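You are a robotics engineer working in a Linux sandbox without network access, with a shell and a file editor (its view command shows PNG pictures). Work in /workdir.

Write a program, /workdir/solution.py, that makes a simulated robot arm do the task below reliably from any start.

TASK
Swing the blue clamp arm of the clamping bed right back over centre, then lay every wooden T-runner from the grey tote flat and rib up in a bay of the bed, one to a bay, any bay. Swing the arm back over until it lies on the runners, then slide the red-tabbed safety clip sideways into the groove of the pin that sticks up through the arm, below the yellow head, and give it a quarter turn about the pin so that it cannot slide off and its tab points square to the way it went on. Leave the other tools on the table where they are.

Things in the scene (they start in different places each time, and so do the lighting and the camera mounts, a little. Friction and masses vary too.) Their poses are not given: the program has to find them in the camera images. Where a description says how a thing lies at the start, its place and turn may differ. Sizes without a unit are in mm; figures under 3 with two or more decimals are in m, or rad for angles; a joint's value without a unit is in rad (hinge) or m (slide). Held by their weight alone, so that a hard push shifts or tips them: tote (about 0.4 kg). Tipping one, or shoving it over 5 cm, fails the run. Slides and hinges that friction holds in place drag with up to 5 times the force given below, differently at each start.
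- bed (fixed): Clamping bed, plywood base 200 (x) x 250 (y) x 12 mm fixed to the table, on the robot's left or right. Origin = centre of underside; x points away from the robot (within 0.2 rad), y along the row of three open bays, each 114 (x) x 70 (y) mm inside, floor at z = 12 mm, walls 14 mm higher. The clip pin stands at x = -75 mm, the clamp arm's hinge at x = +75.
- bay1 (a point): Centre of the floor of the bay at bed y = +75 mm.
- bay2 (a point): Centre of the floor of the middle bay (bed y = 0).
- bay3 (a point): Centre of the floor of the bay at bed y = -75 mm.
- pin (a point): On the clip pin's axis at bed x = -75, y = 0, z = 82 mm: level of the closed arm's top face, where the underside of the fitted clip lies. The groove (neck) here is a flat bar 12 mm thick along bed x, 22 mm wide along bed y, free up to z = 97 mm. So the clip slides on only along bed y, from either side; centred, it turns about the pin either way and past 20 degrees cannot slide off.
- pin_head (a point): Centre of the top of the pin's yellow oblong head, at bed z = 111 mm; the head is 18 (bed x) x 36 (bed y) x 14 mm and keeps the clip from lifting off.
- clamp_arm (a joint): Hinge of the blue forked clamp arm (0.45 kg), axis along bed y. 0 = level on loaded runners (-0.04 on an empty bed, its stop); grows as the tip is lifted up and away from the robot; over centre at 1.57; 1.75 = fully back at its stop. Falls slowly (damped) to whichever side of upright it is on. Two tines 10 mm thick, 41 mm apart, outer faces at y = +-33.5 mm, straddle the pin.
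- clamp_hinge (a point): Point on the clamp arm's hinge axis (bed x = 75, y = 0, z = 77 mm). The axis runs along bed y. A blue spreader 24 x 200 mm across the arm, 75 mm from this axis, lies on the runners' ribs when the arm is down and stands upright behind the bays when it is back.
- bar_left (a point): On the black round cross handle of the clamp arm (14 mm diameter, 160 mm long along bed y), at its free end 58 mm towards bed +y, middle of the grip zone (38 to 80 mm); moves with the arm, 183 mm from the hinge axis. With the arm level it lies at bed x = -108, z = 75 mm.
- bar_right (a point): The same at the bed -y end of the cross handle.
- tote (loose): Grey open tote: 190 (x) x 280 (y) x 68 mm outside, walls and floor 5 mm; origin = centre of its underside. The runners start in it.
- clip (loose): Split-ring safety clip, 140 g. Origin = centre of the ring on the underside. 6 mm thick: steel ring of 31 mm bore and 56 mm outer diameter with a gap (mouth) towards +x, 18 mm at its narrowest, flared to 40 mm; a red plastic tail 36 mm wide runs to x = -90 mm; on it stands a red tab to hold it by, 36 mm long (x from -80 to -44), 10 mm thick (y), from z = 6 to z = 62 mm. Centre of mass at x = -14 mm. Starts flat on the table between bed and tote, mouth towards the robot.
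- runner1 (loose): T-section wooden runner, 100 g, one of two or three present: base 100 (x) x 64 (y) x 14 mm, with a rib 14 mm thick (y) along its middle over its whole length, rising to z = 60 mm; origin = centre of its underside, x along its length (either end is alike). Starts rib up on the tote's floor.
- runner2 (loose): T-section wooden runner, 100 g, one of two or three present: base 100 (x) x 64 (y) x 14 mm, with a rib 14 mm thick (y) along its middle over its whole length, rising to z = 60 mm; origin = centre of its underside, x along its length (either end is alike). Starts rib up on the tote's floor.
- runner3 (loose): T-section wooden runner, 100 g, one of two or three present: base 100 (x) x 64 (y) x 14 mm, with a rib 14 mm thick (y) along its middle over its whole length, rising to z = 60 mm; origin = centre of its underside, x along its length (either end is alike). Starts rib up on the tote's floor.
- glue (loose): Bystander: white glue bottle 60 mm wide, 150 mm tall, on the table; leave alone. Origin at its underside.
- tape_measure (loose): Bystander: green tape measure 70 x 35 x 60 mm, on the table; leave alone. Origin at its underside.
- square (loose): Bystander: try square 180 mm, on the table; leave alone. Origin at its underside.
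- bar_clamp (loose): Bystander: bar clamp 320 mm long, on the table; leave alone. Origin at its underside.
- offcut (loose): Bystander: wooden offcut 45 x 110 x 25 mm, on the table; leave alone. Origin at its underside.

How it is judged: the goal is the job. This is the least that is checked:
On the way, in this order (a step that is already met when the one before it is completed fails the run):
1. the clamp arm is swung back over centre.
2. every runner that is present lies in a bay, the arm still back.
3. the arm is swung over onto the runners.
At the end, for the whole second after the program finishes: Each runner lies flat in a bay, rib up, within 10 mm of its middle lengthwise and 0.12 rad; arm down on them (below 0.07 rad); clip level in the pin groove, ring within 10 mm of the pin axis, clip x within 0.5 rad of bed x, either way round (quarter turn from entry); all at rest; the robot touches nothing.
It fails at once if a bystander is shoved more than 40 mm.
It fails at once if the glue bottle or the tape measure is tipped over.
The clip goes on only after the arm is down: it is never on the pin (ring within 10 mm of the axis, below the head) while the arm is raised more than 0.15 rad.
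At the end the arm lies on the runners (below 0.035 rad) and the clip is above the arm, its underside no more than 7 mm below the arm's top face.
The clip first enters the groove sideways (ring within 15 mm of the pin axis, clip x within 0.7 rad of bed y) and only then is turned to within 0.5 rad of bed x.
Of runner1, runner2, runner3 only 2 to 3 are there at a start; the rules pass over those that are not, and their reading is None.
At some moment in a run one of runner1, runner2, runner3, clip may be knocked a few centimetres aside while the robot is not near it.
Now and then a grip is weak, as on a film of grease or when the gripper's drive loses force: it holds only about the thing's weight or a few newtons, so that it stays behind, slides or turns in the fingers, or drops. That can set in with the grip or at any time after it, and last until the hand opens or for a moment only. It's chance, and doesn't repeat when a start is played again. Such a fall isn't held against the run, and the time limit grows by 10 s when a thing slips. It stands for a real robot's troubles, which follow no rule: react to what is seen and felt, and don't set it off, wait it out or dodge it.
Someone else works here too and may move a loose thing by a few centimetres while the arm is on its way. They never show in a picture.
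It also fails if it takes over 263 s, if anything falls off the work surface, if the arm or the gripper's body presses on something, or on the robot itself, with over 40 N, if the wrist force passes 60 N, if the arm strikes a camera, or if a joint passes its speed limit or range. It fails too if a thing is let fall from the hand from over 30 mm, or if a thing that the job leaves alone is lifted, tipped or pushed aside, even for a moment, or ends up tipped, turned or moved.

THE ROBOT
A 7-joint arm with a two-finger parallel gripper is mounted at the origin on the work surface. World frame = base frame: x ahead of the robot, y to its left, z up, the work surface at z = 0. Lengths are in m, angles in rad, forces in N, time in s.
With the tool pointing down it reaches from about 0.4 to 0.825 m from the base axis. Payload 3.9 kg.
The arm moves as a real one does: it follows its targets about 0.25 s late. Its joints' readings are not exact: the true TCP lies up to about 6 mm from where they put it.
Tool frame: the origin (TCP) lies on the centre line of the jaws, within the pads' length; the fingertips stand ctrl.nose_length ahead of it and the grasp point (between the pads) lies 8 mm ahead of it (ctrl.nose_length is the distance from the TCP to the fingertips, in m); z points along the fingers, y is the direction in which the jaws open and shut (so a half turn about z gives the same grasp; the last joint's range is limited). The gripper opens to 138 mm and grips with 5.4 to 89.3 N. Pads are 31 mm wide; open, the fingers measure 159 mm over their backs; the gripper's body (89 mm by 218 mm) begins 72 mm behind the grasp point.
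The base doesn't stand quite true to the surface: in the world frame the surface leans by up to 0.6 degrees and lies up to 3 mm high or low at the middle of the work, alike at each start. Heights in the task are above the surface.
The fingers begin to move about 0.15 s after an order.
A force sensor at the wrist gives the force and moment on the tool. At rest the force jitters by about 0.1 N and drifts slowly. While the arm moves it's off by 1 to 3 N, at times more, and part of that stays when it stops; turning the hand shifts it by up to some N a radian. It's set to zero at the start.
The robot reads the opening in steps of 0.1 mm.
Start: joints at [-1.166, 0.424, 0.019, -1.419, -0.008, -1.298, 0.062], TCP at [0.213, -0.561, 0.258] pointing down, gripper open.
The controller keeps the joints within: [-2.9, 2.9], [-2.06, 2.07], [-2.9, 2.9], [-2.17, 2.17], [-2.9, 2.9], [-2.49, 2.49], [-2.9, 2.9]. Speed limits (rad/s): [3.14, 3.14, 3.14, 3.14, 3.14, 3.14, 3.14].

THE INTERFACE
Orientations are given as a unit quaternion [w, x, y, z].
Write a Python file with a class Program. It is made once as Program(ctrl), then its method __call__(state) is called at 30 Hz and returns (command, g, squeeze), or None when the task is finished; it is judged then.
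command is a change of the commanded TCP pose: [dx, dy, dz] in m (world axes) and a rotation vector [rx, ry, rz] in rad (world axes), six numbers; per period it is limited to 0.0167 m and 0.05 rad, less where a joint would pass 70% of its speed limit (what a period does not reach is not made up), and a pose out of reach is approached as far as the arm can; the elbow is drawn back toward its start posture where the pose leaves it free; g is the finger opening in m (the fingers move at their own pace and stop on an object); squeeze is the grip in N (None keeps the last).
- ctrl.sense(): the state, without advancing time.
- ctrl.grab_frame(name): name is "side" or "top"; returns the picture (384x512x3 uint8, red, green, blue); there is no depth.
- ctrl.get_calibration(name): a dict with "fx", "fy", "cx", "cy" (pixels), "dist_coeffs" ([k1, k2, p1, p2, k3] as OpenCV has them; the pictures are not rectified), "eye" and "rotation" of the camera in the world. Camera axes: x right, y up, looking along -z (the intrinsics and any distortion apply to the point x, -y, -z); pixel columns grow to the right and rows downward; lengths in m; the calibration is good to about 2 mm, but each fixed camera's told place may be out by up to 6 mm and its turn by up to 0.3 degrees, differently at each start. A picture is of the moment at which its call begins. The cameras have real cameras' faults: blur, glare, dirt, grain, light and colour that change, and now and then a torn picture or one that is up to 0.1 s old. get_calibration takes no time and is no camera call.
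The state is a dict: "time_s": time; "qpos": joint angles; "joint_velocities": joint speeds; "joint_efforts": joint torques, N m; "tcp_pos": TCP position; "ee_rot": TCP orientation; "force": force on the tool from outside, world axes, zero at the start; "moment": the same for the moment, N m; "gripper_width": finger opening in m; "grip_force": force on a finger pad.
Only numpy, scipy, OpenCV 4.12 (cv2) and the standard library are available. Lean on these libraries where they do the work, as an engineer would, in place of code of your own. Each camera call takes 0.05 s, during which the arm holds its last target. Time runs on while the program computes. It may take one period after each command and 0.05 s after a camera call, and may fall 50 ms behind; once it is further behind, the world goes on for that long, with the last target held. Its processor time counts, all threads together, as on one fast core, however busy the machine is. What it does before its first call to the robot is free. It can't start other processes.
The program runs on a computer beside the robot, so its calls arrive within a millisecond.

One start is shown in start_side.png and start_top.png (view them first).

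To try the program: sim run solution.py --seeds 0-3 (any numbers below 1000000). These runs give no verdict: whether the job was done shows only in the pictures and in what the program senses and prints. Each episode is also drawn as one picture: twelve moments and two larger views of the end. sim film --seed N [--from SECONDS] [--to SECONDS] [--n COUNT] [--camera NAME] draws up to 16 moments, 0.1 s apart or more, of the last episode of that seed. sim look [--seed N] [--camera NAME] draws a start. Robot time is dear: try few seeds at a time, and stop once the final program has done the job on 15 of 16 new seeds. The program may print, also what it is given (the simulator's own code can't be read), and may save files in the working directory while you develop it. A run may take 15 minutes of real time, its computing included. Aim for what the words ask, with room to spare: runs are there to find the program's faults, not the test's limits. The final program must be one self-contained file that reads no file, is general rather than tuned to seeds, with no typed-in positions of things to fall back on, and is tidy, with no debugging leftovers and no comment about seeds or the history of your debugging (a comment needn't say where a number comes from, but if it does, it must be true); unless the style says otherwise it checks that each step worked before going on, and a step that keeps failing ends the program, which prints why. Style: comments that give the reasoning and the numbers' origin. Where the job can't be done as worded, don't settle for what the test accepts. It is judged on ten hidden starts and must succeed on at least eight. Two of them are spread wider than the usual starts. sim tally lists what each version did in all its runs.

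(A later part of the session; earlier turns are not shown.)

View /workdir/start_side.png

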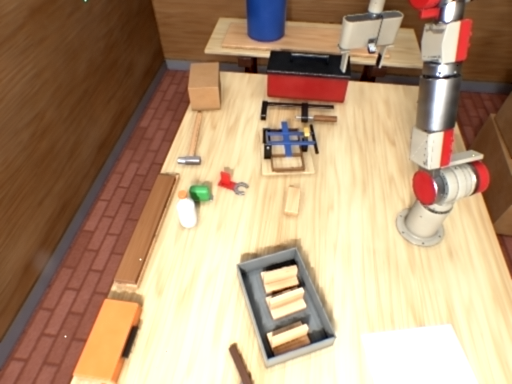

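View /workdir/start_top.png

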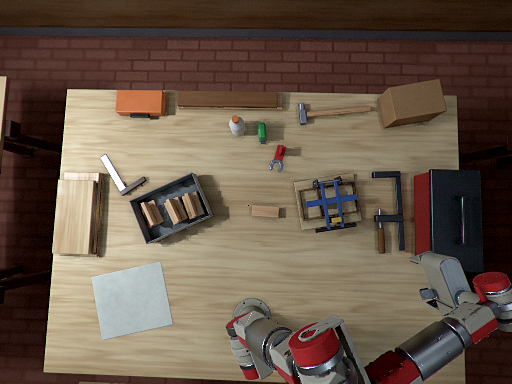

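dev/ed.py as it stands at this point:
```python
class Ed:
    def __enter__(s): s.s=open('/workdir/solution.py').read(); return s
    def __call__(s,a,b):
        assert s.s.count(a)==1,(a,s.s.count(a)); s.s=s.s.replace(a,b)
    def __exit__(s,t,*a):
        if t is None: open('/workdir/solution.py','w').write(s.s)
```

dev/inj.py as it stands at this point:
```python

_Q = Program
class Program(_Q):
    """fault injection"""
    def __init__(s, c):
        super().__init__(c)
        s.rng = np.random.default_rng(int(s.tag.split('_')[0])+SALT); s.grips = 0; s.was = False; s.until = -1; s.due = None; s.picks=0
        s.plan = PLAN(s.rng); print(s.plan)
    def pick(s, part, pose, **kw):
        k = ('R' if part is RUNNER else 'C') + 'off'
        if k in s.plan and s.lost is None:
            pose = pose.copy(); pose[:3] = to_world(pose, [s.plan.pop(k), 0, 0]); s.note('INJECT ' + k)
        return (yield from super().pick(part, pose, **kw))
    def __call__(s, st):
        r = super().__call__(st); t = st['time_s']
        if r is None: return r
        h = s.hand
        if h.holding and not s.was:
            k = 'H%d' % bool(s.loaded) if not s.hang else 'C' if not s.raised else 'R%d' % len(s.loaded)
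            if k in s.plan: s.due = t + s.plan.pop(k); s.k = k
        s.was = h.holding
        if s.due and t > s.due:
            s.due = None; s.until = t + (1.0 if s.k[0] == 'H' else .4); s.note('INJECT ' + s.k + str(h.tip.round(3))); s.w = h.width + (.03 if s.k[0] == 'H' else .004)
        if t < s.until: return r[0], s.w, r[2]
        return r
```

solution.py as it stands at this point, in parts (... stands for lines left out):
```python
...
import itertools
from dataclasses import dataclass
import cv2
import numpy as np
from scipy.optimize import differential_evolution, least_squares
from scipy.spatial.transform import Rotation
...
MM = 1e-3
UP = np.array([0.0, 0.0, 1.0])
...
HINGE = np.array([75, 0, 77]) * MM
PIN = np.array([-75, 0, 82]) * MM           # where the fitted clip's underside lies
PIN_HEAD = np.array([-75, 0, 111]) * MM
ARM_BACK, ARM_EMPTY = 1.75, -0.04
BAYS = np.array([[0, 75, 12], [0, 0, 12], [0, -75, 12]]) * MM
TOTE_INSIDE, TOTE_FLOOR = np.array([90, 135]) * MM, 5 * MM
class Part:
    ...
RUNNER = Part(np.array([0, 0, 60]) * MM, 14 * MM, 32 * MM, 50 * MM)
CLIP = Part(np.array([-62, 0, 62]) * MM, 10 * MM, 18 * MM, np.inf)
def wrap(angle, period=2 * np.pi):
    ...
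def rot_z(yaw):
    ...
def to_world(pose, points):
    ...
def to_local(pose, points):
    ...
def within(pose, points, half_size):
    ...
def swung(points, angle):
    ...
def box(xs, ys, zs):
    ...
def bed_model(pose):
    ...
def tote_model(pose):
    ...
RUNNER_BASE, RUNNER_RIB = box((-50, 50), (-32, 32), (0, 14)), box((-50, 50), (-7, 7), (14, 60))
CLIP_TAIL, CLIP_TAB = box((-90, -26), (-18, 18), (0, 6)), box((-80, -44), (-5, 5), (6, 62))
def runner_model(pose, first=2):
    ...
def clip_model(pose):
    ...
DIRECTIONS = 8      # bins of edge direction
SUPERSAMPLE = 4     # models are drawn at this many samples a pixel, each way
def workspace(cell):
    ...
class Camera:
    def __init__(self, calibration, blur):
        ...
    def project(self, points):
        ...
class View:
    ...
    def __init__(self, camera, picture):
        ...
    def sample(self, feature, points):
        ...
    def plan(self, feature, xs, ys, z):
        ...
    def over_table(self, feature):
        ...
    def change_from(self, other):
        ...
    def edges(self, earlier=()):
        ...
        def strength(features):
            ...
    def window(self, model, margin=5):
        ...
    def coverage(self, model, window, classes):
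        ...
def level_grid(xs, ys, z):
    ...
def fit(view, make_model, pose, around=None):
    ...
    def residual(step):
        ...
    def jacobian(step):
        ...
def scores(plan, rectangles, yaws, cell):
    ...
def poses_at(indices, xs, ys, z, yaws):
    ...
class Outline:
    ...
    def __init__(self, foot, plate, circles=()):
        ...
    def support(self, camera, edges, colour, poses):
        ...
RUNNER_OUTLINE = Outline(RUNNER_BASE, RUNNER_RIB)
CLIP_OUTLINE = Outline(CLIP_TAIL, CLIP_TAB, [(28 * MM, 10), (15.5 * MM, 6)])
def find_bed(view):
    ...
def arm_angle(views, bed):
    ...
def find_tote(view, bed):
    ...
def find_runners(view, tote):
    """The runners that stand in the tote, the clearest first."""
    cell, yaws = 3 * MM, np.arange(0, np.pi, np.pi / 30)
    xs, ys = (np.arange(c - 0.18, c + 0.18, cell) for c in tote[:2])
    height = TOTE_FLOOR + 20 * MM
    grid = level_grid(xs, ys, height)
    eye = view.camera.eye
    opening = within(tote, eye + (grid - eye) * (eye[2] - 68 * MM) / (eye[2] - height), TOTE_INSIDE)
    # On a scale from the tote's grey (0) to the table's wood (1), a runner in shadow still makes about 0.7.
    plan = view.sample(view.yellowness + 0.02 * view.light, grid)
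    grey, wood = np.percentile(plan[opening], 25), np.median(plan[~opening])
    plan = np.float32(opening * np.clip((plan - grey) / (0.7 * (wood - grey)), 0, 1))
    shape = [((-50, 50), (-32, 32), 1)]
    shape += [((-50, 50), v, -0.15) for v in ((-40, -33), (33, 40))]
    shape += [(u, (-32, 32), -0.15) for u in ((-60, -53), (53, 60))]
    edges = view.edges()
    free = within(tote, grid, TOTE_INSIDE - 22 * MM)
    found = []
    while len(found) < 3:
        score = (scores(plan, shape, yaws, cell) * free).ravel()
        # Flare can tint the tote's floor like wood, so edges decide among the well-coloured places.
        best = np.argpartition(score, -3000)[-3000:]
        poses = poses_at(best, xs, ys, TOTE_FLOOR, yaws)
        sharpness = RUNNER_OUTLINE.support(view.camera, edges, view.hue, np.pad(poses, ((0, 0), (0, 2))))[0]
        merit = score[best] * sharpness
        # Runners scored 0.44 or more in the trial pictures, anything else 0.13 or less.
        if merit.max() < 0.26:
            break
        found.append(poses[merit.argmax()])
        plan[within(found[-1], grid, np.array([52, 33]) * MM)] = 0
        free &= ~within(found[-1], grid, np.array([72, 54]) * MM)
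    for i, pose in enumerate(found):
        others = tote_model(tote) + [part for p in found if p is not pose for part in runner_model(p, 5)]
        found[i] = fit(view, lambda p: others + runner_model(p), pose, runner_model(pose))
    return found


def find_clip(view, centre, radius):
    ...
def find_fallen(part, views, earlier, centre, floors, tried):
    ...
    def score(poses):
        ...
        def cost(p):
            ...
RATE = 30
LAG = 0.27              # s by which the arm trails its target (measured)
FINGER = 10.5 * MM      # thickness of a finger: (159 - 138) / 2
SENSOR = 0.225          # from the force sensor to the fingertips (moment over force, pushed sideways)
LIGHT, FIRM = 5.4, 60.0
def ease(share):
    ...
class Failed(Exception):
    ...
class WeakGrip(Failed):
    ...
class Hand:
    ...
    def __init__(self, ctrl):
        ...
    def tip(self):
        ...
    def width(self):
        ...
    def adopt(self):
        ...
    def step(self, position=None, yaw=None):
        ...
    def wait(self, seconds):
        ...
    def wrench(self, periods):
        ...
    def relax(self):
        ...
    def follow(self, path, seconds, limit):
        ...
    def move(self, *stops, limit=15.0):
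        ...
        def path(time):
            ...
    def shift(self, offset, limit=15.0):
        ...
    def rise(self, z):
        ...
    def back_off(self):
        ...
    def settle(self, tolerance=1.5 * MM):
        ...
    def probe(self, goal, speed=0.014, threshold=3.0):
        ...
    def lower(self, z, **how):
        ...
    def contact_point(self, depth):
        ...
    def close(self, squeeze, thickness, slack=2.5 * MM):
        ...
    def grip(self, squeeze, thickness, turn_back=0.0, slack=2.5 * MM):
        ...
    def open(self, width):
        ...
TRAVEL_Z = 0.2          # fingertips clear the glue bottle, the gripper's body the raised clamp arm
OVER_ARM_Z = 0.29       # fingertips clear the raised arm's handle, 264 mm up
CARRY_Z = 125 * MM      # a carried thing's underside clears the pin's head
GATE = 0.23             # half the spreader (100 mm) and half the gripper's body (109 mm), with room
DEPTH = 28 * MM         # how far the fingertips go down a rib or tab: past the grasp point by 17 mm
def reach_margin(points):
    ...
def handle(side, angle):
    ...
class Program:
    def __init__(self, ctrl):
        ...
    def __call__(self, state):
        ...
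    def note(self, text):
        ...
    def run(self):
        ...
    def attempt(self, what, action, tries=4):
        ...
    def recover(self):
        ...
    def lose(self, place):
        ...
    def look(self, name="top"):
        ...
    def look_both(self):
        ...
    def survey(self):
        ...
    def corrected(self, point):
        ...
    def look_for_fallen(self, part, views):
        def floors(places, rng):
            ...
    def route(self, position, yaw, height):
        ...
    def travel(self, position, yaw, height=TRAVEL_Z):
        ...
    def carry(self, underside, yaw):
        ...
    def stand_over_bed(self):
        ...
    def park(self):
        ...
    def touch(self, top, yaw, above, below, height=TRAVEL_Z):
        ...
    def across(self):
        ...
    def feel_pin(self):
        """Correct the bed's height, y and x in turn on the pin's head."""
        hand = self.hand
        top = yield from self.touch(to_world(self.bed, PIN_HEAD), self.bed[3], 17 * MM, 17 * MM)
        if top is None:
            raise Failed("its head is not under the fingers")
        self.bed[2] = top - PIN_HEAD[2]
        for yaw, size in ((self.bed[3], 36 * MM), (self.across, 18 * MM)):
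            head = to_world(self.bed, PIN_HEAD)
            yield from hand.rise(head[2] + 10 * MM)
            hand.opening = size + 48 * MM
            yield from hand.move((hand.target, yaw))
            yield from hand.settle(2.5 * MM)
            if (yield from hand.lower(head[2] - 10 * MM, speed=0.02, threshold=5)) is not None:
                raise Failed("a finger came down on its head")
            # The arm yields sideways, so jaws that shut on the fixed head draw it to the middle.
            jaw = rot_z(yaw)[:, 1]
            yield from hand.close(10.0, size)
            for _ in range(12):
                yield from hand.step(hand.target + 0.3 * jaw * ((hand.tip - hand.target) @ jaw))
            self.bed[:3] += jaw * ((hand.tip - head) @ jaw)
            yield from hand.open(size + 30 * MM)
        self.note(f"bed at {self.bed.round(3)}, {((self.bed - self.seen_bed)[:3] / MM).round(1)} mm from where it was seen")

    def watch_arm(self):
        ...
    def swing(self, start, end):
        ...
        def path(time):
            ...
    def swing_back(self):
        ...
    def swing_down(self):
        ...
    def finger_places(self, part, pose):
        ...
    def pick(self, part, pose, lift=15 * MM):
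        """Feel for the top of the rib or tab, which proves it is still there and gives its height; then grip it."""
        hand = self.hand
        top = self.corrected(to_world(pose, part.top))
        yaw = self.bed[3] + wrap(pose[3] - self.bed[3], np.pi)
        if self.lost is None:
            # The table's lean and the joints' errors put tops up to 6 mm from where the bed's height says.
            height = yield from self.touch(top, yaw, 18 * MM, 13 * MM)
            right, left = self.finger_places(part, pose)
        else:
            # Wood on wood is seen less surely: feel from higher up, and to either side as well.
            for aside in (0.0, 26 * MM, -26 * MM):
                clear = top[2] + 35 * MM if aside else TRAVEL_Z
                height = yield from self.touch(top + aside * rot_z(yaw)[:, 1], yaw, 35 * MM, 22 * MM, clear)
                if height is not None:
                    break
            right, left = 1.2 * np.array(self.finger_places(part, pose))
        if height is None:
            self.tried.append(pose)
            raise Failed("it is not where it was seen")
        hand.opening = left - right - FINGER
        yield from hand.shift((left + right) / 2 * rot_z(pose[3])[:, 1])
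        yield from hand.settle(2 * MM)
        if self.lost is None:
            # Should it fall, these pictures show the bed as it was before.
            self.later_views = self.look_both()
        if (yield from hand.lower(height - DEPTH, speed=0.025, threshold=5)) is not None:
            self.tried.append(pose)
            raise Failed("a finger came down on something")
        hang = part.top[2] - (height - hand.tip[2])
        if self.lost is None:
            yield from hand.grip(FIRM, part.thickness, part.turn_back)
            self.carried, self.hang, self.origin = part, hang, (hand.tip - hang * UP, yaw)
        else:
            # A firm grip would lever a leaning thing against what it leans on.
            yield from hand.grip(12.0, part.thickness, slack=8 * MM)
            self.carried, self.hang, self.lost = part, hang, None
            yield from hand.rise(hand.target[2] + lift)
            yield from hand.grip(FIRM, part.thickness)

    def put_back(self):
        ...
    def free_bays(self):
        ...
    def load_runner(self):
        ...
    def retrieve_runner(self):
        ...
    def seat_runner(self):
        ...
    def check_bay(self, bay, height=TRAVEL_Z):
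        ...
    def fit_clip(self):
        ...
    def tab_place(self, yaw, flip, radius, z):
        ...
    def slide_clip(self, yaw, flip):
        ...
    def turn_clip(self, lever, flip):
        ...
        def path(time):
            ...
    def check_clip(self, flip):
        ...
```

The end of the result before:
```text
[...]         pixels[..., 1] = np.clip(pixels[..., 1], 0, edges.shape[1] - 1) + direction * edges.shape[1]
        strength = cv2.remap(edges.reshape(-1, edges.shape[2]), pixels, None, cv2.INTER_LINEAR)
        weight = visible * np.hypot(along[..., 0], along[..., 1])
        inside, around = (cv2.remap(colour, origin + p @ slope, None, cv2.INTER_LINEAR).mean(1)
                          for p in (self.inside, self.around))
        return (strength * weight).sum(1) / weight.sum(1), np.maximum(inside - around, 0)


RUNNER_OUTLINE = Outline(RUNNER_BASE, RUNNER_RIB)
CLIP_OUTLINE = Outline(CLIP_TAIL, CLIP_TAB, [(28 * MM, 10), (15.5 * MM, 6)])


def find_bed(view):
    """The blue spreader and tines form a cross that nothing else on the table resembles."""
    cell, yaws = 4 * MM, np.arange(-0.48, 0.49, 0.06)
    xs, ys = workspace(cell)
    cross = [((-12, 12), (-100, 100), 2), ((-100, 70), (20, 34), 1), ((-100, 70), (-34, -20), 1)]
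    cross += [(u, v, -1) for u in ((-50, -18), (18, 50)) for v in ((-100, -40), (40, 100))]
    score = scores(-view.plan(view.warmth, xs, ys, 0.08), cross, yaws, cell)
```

```bash
cd /workdir/dev && python - <<'E'
from ed import Ed
with Ed() as rep:
    rep('''        self.note(f"bed at {self.bed.round(3)}, {((self.bed - self.seen_bed)[:3] / MM).round(1)} mm from where it was seen")
''','''        error = (self.bed - self.seen_bed)[:3] / MM
        self.note(f"bed at {self.bed.round(3)}, {error.round(1)} mm from where it was seen")
''')
    rep("Runners scored 0.44 or more in the trial pictures, anything else 0.13 or less.","Runners were measured to score 0.38 or more, anything else 0.13 or less.")
    rep("# The table's lean and the joints' errors put tops up to 6 mm from where the bed's height says.","# The table's lean and the joints' errors put a top several millimetres from where the bed's height says.")
E
awk 'length>120{print FILENAME": "FNR}' ../solution.py
sed -i 's/if not s.hang else/if not s.carried else/' inj.py
(cat ../solution.py dbg.py; echo "SALT=0"; echo "PLAN=lambda r: [{'Roff':0.018,'H1':2.5},{'R0':r.uniform(1.8,3.0)}][int(TAGN)%2]"; cat inj.py) > i1.py
sed -i 's/s.plan = PLAN(s.rng)/globals().update(TAGN=s.tag.split("_")[0]); s.plan = PLAN(s.rng)/' i1.py; cat dbg.py | head -30
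```

```text


import pickle, os, traceback
_P = Program
_VI = View.__init__
def _vi(s, c, p): _VI(s, c, p); s.rgb = p.astype(np.uint8)
View.__init__ = _vi
class Program(_P):
    def __init__(s, c):
        s.L = []; s.V = []; s.N = []
        super().__init__(c)
        e = c.get_calibration('top')['eye']; s.tag = '%d_%d' % (e[0]*1e5, -e[1]*1e5)
        print('tag', s.tag)
    def look(s, name='top'):
        v = super().look(name); s.V.append((s.hand.state['time_s'], name, v.rgb)); return v
    def __call__(s, st):
        try: r = super().__call__(st)
        except Exception: traceback.print_exc(file=__import__('sys').stdout); r = None
        s.L.append((st, s.hand.target.copy(), s.hand.yaw, s.hand.opening, s.hand.squeeze))
        if r is None or st['time_s']>258 and len(s.L)%60==0:
            s.look('top'); s.look('side')
            pickle.dump(dict(L=s.L, V=s.V, cal={n: s.ctrl.get_calibration(n) for n in ('top','side')}, bed=s.bed, seen=s.seen_bed, tote=s.tote), open('/workdir/data/r_%s.pkl' % s.tag, 'wb'))
        return r
```

```bash
cd /workdir && sim run dev/i1.py --seeds 40-43 2>&1 | tail -150
```

```text
seed 40: ran (170.8 s, 5.28 s of it while the program computed)
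  peaks (forces smoothed over 0.04 s; joint_speed as a share of its limit): {'wrist_N': 18.64, 'joint_speed': 0.61}; upsets: ['runner3 knocked at 18.2 s']
  printed:
    tag 40699_1431
    {'R0': 2.0435196309324857}
      18.7 s  bed at [ 0.439 -0.332 -0.006 -0.176], [ 4.   3.4 -6. ] mm from where it was seen
      30.6 s  arm back
      47.3 s  INJECT R0[ 0.506 -0.016  0.155]
      48.0 s  trying to load a runner: it slipped out of the fingers
      52.9 s  it seems to lie at [ 491. -127.    0.] mm, leaning 0.06 rad
      78.8 s  bay 3: rib -0.9 mm
     108.7 s  bay 2: rib -0.1 mm
     130.1 s  arm down, at -0.007 rad
     150.4 s  clip on the tine -0.6 mm
     156.6 s  ring against the neck, 66.9 mm from the grip
     168.9 s  100% of the locked clip's tail shows red
     168.9 s  done
seed 41: ran (193.27 s, 4.42 s of it while the program computed)
  peaks (forces smoothed over 0.04 s; joint_speed as a share of its limit): {'wrist_N': 16.82, 'joint_speed': 0.58}; upsets: ['clip was moved 15 mm at 2.6 s']
  printed:
    tag 39452_3841
    {'Roff': 0.018, 'H1': 2.5}
      20.9 s  bed at [ 0.47   0.378 -0.     0.13 ], [ 2.  -7.  -0.3] mm from where it was seen
      31.9 s  arm back
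      34.3 s  INJECT Roff
      53.7 s  the runner rests 13 mm high, at x -56, y -18 mm
      56.6 s  the runner rests 13 mm high, at x -75, y -16 mm
      65.0 s  bay 1: rib +0.3 mm
      79.4 s  the grip went weak: gripping again
      83.1 s  the grip went weak: gripping again
      98.9 s  bay 2: rib -0.1 mm
     124.9 s  bay 3: rib -0.4 mm
     133.8 s  INJECT H1[0.426 0.435 0.207]
     135.2 s  trying to swing the arm down: it slipped out of the fingers
     151.5 s  arm down, at -0.003 rad
     171.8 s  clip on the tine -1.7 mm
     178.1 s  ring against the neck, 63.7 mm from the grip
     191.4 s  100% of the locked clip's tail shows red
     191.4 s  done
seed 42: ran (157.25 s, 3.83 s of it while the program computed)
  peaks (forces smoothed over 0.04 s; joint_speed as a share of its limit): {'wrist_N': 12.83, 'joint_speed': 0.48}; upsets: ['runner1 knocked at 32.1 s']
  printed:
    tag 39678_4834
    {'Roff': 0.018, 'H1': 2.5}
      21.0 s  bed at [ 0.537  0.33  -0.001  0.079], [-3.4 -0.9 -0.7] mm from where it was seen
      31.9 s  arm back
      34.4 s  INJECT Roff
      53.1 s  the runner rests 14 mm high, at x -62, y -8 mm
      61.5 s  bay 1: rib +0.4 mm
      87.6 s  bay 2: rib -0.0 mm
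      99.0 s  INJECT H1[0.505 0.265 0.207]
     100.4 s  trying to swing the arm down: it slipped out of the fingers
     116.5 s  arm down, at -0.006 rad
     135.4 s  clip on the tine -1.7 mm
     141.7 s  ring against the neck, 65.5 mm from the grip
     155.2 s  100% of the locked clip's tail shows red
     155.2 s  done
seed 43: ran (183.28 s, 5.13 s of it while the program computed)
  peaks (forces smoothed over 0.04 s; joint_speed as a share of its limit): {'wrist_N': 16.46, 'joint_speed': 0.54}; upsets: ['runner3 knocked at 30.8 s']
  printed:
    tag 39754_2863
    {'Roff': 0.018, 'H1': 2.5}
      20.6 s  bed at [ 0.497  0.327 -0.001  0.138], [ 2.1 -7.5 -0.6] mm from where it was seen
      31.5 s  arm back
      33.9 s  INJECT Roff
      50.9 s  the runner rests 77 mm high, at x 68, y -33 mm
      60.9 s  bay 1: rib +0.4 mm
      88.8 s  bay 2: rib -0.0 mm
     102.2 s  the grip went weak: gripping again
     117.3 s  bay 3: rib -0.4 mm
     126.1 s  INJECT H1[0.452 0.384 0.207]
     127.5 s  trying to swing the arm down: it slipped out of the fingers
     143.4 s  arm down, at -0.003 rad
     163.0 s  clip on the tine -1.8 mm
     169.1 s  ring against the neck, 64.9 mm from the grip
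     181.4 s  100% of the locked clip's tail shows red
     181.4 s  done
seed 40 drawn, picture: /workdir/pics/film_42_40.png
seed 41 drawn, picture: /workdir/pics/film_42_41.png
seed 42 drawn, picture: /workdir/pics/film_42_42.png
seed 43 drawn, picture: /workdir/pics/film_42_43.png
4 run
```

```bash
cd /workdir && md5sum solution.py && sim run solution.py --seeds 100-103 2>&1 | tail -150; sim tally | tail -3
```

```text
1e8f879c995f2f6d4ebb2ceb1b0cf854  solution.py
seed 100: ran (161.21 s, 4.22 s of it while the program computed)
  peaks (forces smoothed over 0.04 s; joint_speed as a share of its limit): {'wrist_N': 15.99, 'joint_speed': 0.51}; upsets: ['clip knocked at 7.6 s']
  printed:
      21.6 s  bed at [ 0.521  0.354 -0.    -0.185], [ 0.4  3.7 -0.4] mm from where it was seen
      32.5 s  arm back
      58.5 s  bay 1: rib +0.3 mm
      85.3 s  bay 2: rib -0.1 mm
     105.5 s  arm down, at -0.005 rad
     117.8 s  the grip went weak: gripping again
     124.5 s  the grip went weak: gripping again
     140.6 s  clip on the tine -1.6 mm
     147.0 s  ring against the neck, 62.5 mm from the grip
     159.8 s  100% of the locked clip's tail shows red
     159.8 s  done
seed 101: ran (138.02 s, 3.87 s of it while the program computed)
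  peaks (forces smoothed over 0.04 s; joint_speed as a share of its limit): {'wrist_N': 16.48, 'joint_speed': 0.46}; upsets: ['runner2 knocked at 28.5 s']
  printed:
      18.9 s  bed at [ 0.57  -0.218 -0.005  0.037], [-3.7  0.1 -5. ] mm from where it was seen
      29.9 s  arm back
      56.1 s  bay 3: rib -0.9 mm
      81.2 s  bay 2: rib -0.1 mm
     101.0 s  arm down, at -0.002 rad
     119.4 s  clip on the tine -1.0 mm
     125.5 s  ring against the neck, 65.6 mm from the grip
     136.6 s  100% of the locked clip's tail shows red
     136.6 s  done
seed 102: ran (149.23 s, 4.25 s of it while the program computed)
  peaks (forces smoothed over 0.04 s; joint_speed as a share of its limit): {'wrist_N': 14.79, 'joint_speed': 0.52}; upsets: ['runner2 knocked at 10.1 s', 'clip was moved 26 mm at 38.4 s']
  printed:
      20.9 s  bed at [ 0.495  0.332 -0.    -0.078], [-7.5 -8.1 -0.5] mm from where it was seen
      31.9 s  arm back
      58.2 s  bay 1: rib +0.3 mm
      71.7 s  the grip went weak: gripping again
      88.2 s  bay 2: rib -0.2 mm
     107.6 s  arm down, at -0.003 rad
     128.5 s  clip on the tine -1.4 mm
     134.4 s  ring against the neck, 68.2 mm from the grip
     147.8 s  100% of the locked clip's tail shows red
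     147.8 s  done
seed 103: ran (139.07 s, 3.18 s of it while the program computed)
  peaks (forces smoothed over 0.04 s; joint_speed as a share of its limit): {'wrist_N': 18.42, 'joint_speed': 0.45}; upsets: ['clip was moved 18 mm at 6.9 s', 'runner3 knocked at 21.9 s']
  printed:
      18.6 s  bed at [ 0.559 -0.268 -0.006  0.145], [-5.7 -8.8 -5.5] mm from where it was seen
      29.7 s  arm back
      56.1 s  bay 3: rib -0.9 mm
      81.1 s  bay 2: rib -0.1 mm
     100.8 s  arm down, at -0.002 rad
     120.7 s  clip on the tine -1.2 mm
     127.0 s  ring against the neck, 63.2 mm from the grip
     137.6 s  100% of the locked clip's tail shows red
     137.6 s  done
seed 100 drawn, picture: /workdir/pics/film_46_100.png
seed 101 drawn, picture: /workdir/pics/film_46_101.png
seed 102 drawn, picture: /workdir/pics/film_46_102.png
seed 103 drawn, picture: /workdir/pics/film_46_103.png
4 run
version 11, dev/i2.py: 2 runs, on seeds 36-37; peak wrist force 20 N, highest fall 107 mm, largest shift of a thing to be left alone 22 mm
version 12, dev/i1.py: 4 runs, on seeds 40-43; peak wrist force 19 N, highest fall 72 mm, largest shift of a thing to be left alone 3 mm
version 13, solution.py as it stands: 4 runs, on seeds 100-103; peak wrist force 18 N, highest fall 0 mm, largest shift of a thing to be left alone 7 mm
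```

View /workdir/pics/film_46_100.png

View /workdir/pics/film_46_101.png

View /workdir/pics/film_46_102.png

View /workdir/pics/film_46_103.png

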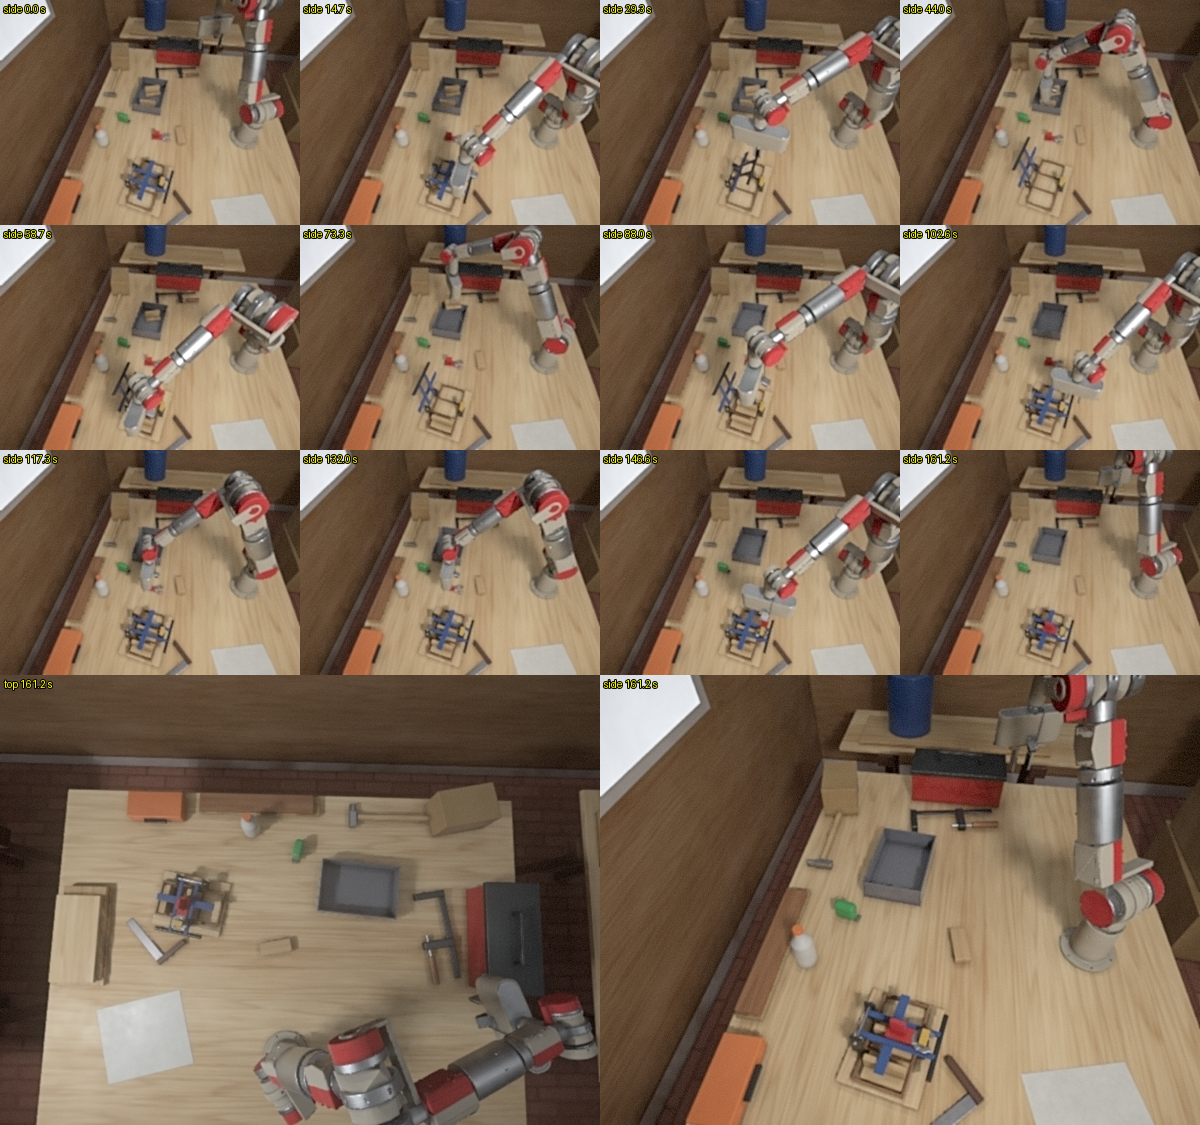

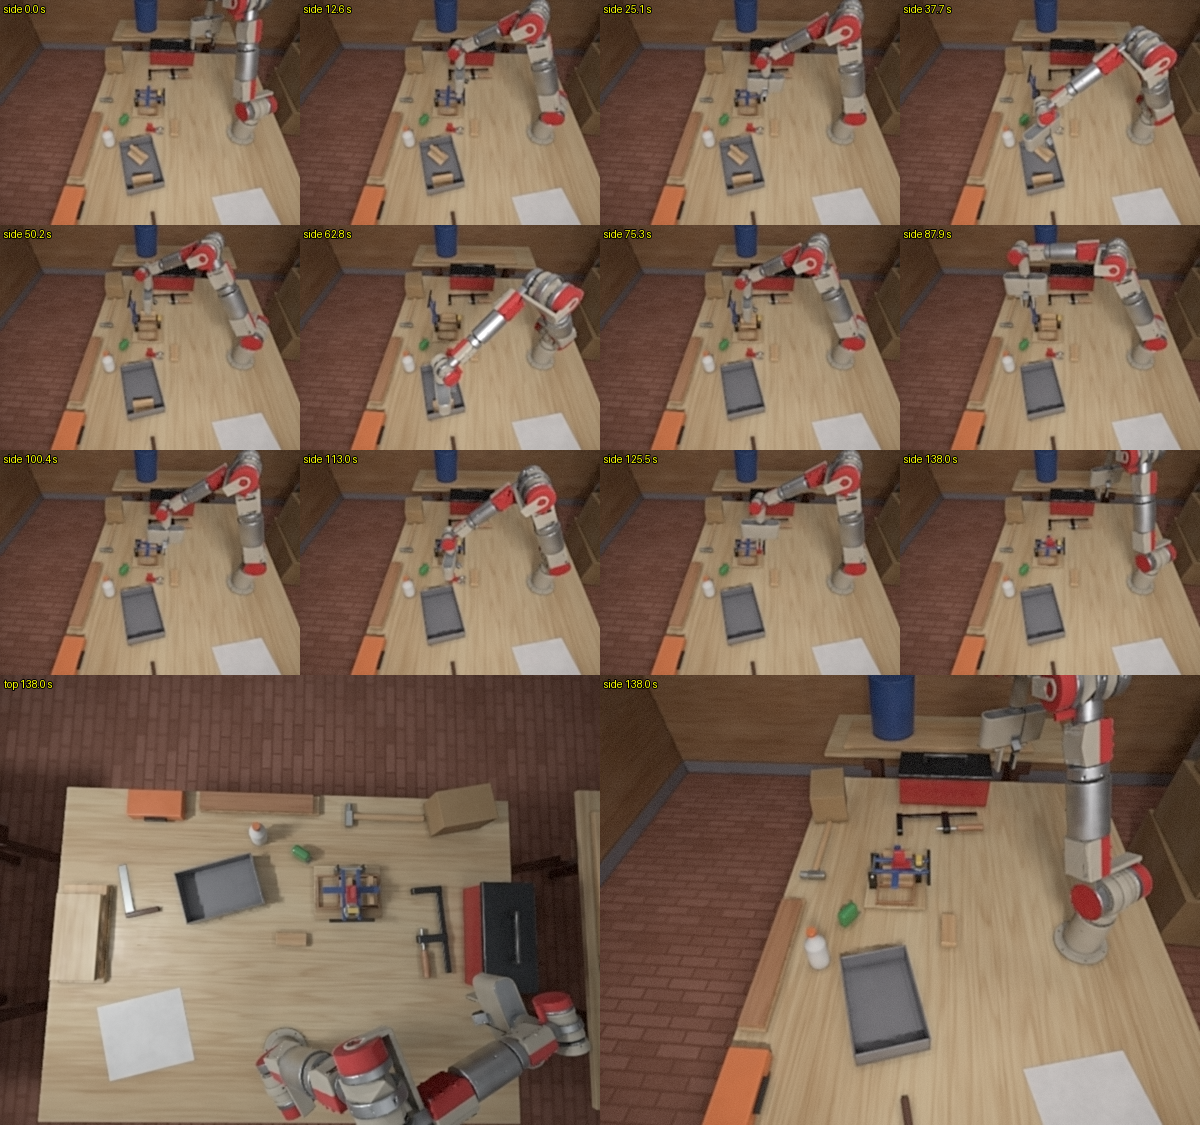

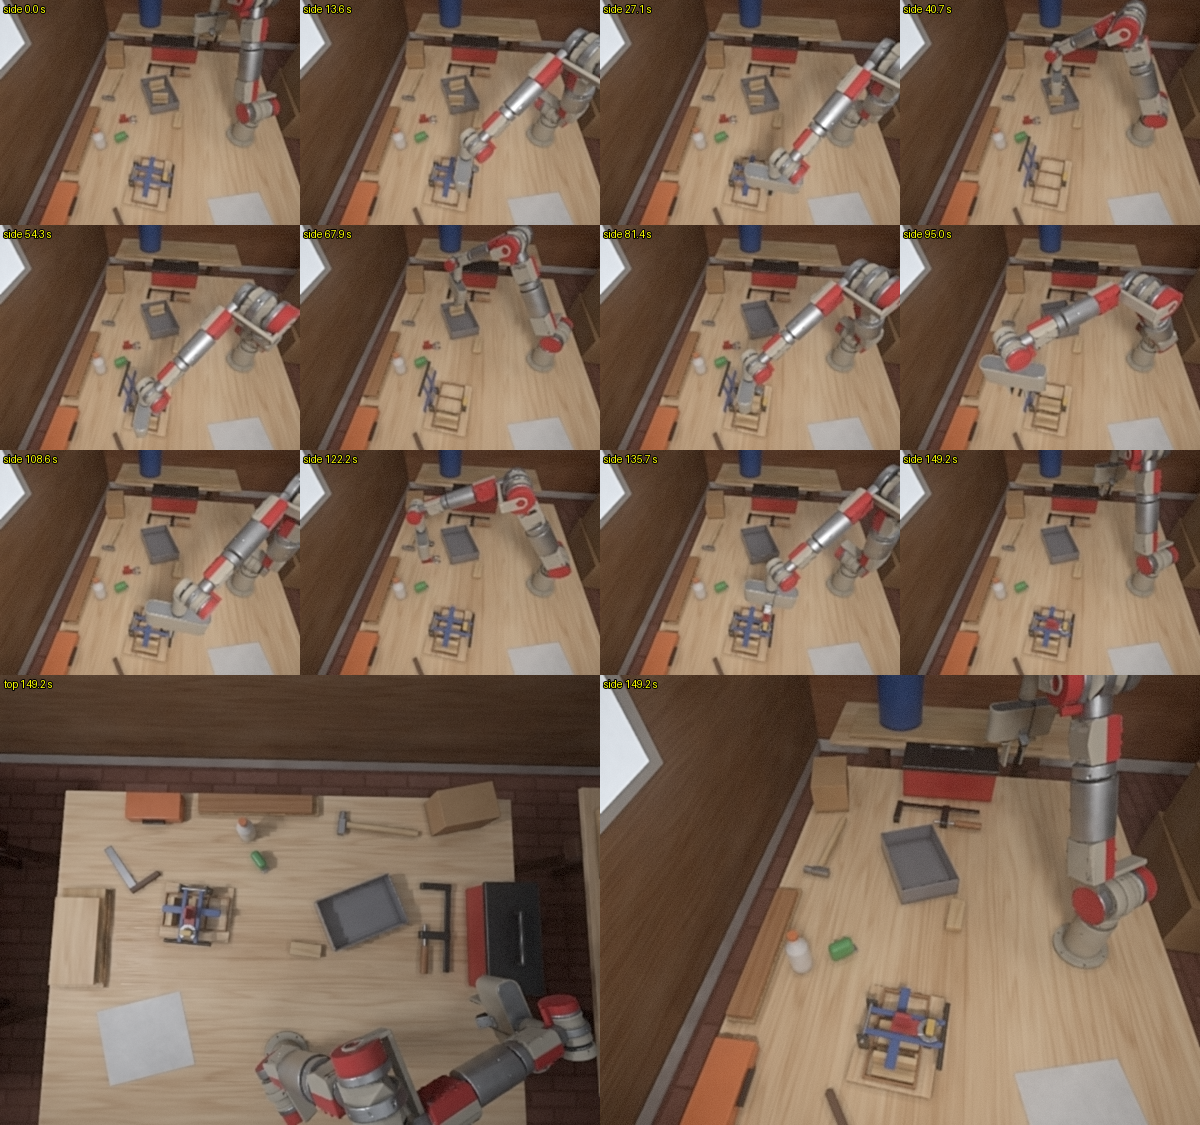

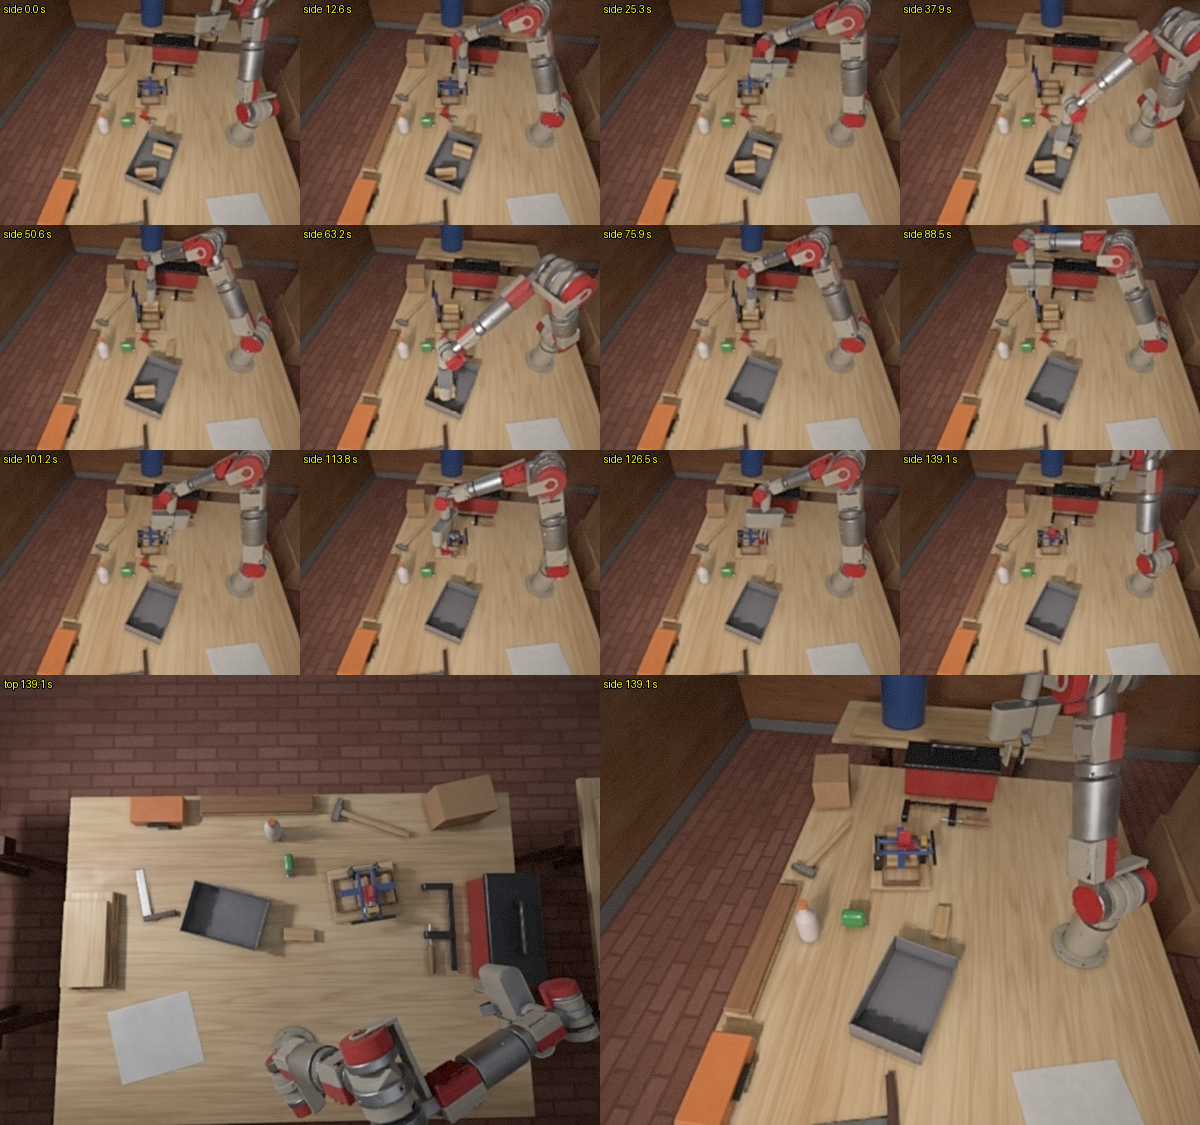

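```bash
cd /workdir && for s in 100 101 102 103; do sim film --seed $s --n 2 --camera top | tail -1; done; python -c "
import cv2,glob,os
for f in sorted(glob.glob('pics/*'),key=os.path.getmtime)[-4:]: print(f,cv2.imread(f).shape)"
```

```text
picture: /workdir/pics/part_2_100.png
picture: /workdir/pics/part_3_101.png
picture: /workdir/pics/part_4_102.png
picture: /workdir/pics/part_5_103.png
pics/part_2_100.png (450, 1200, 3)
pics/part_3_101.png (450, 1200, 3)
pics/part_4_102.png (450, 1200, 3)
pics/part_5_103.png (450, 1200, 3)
```

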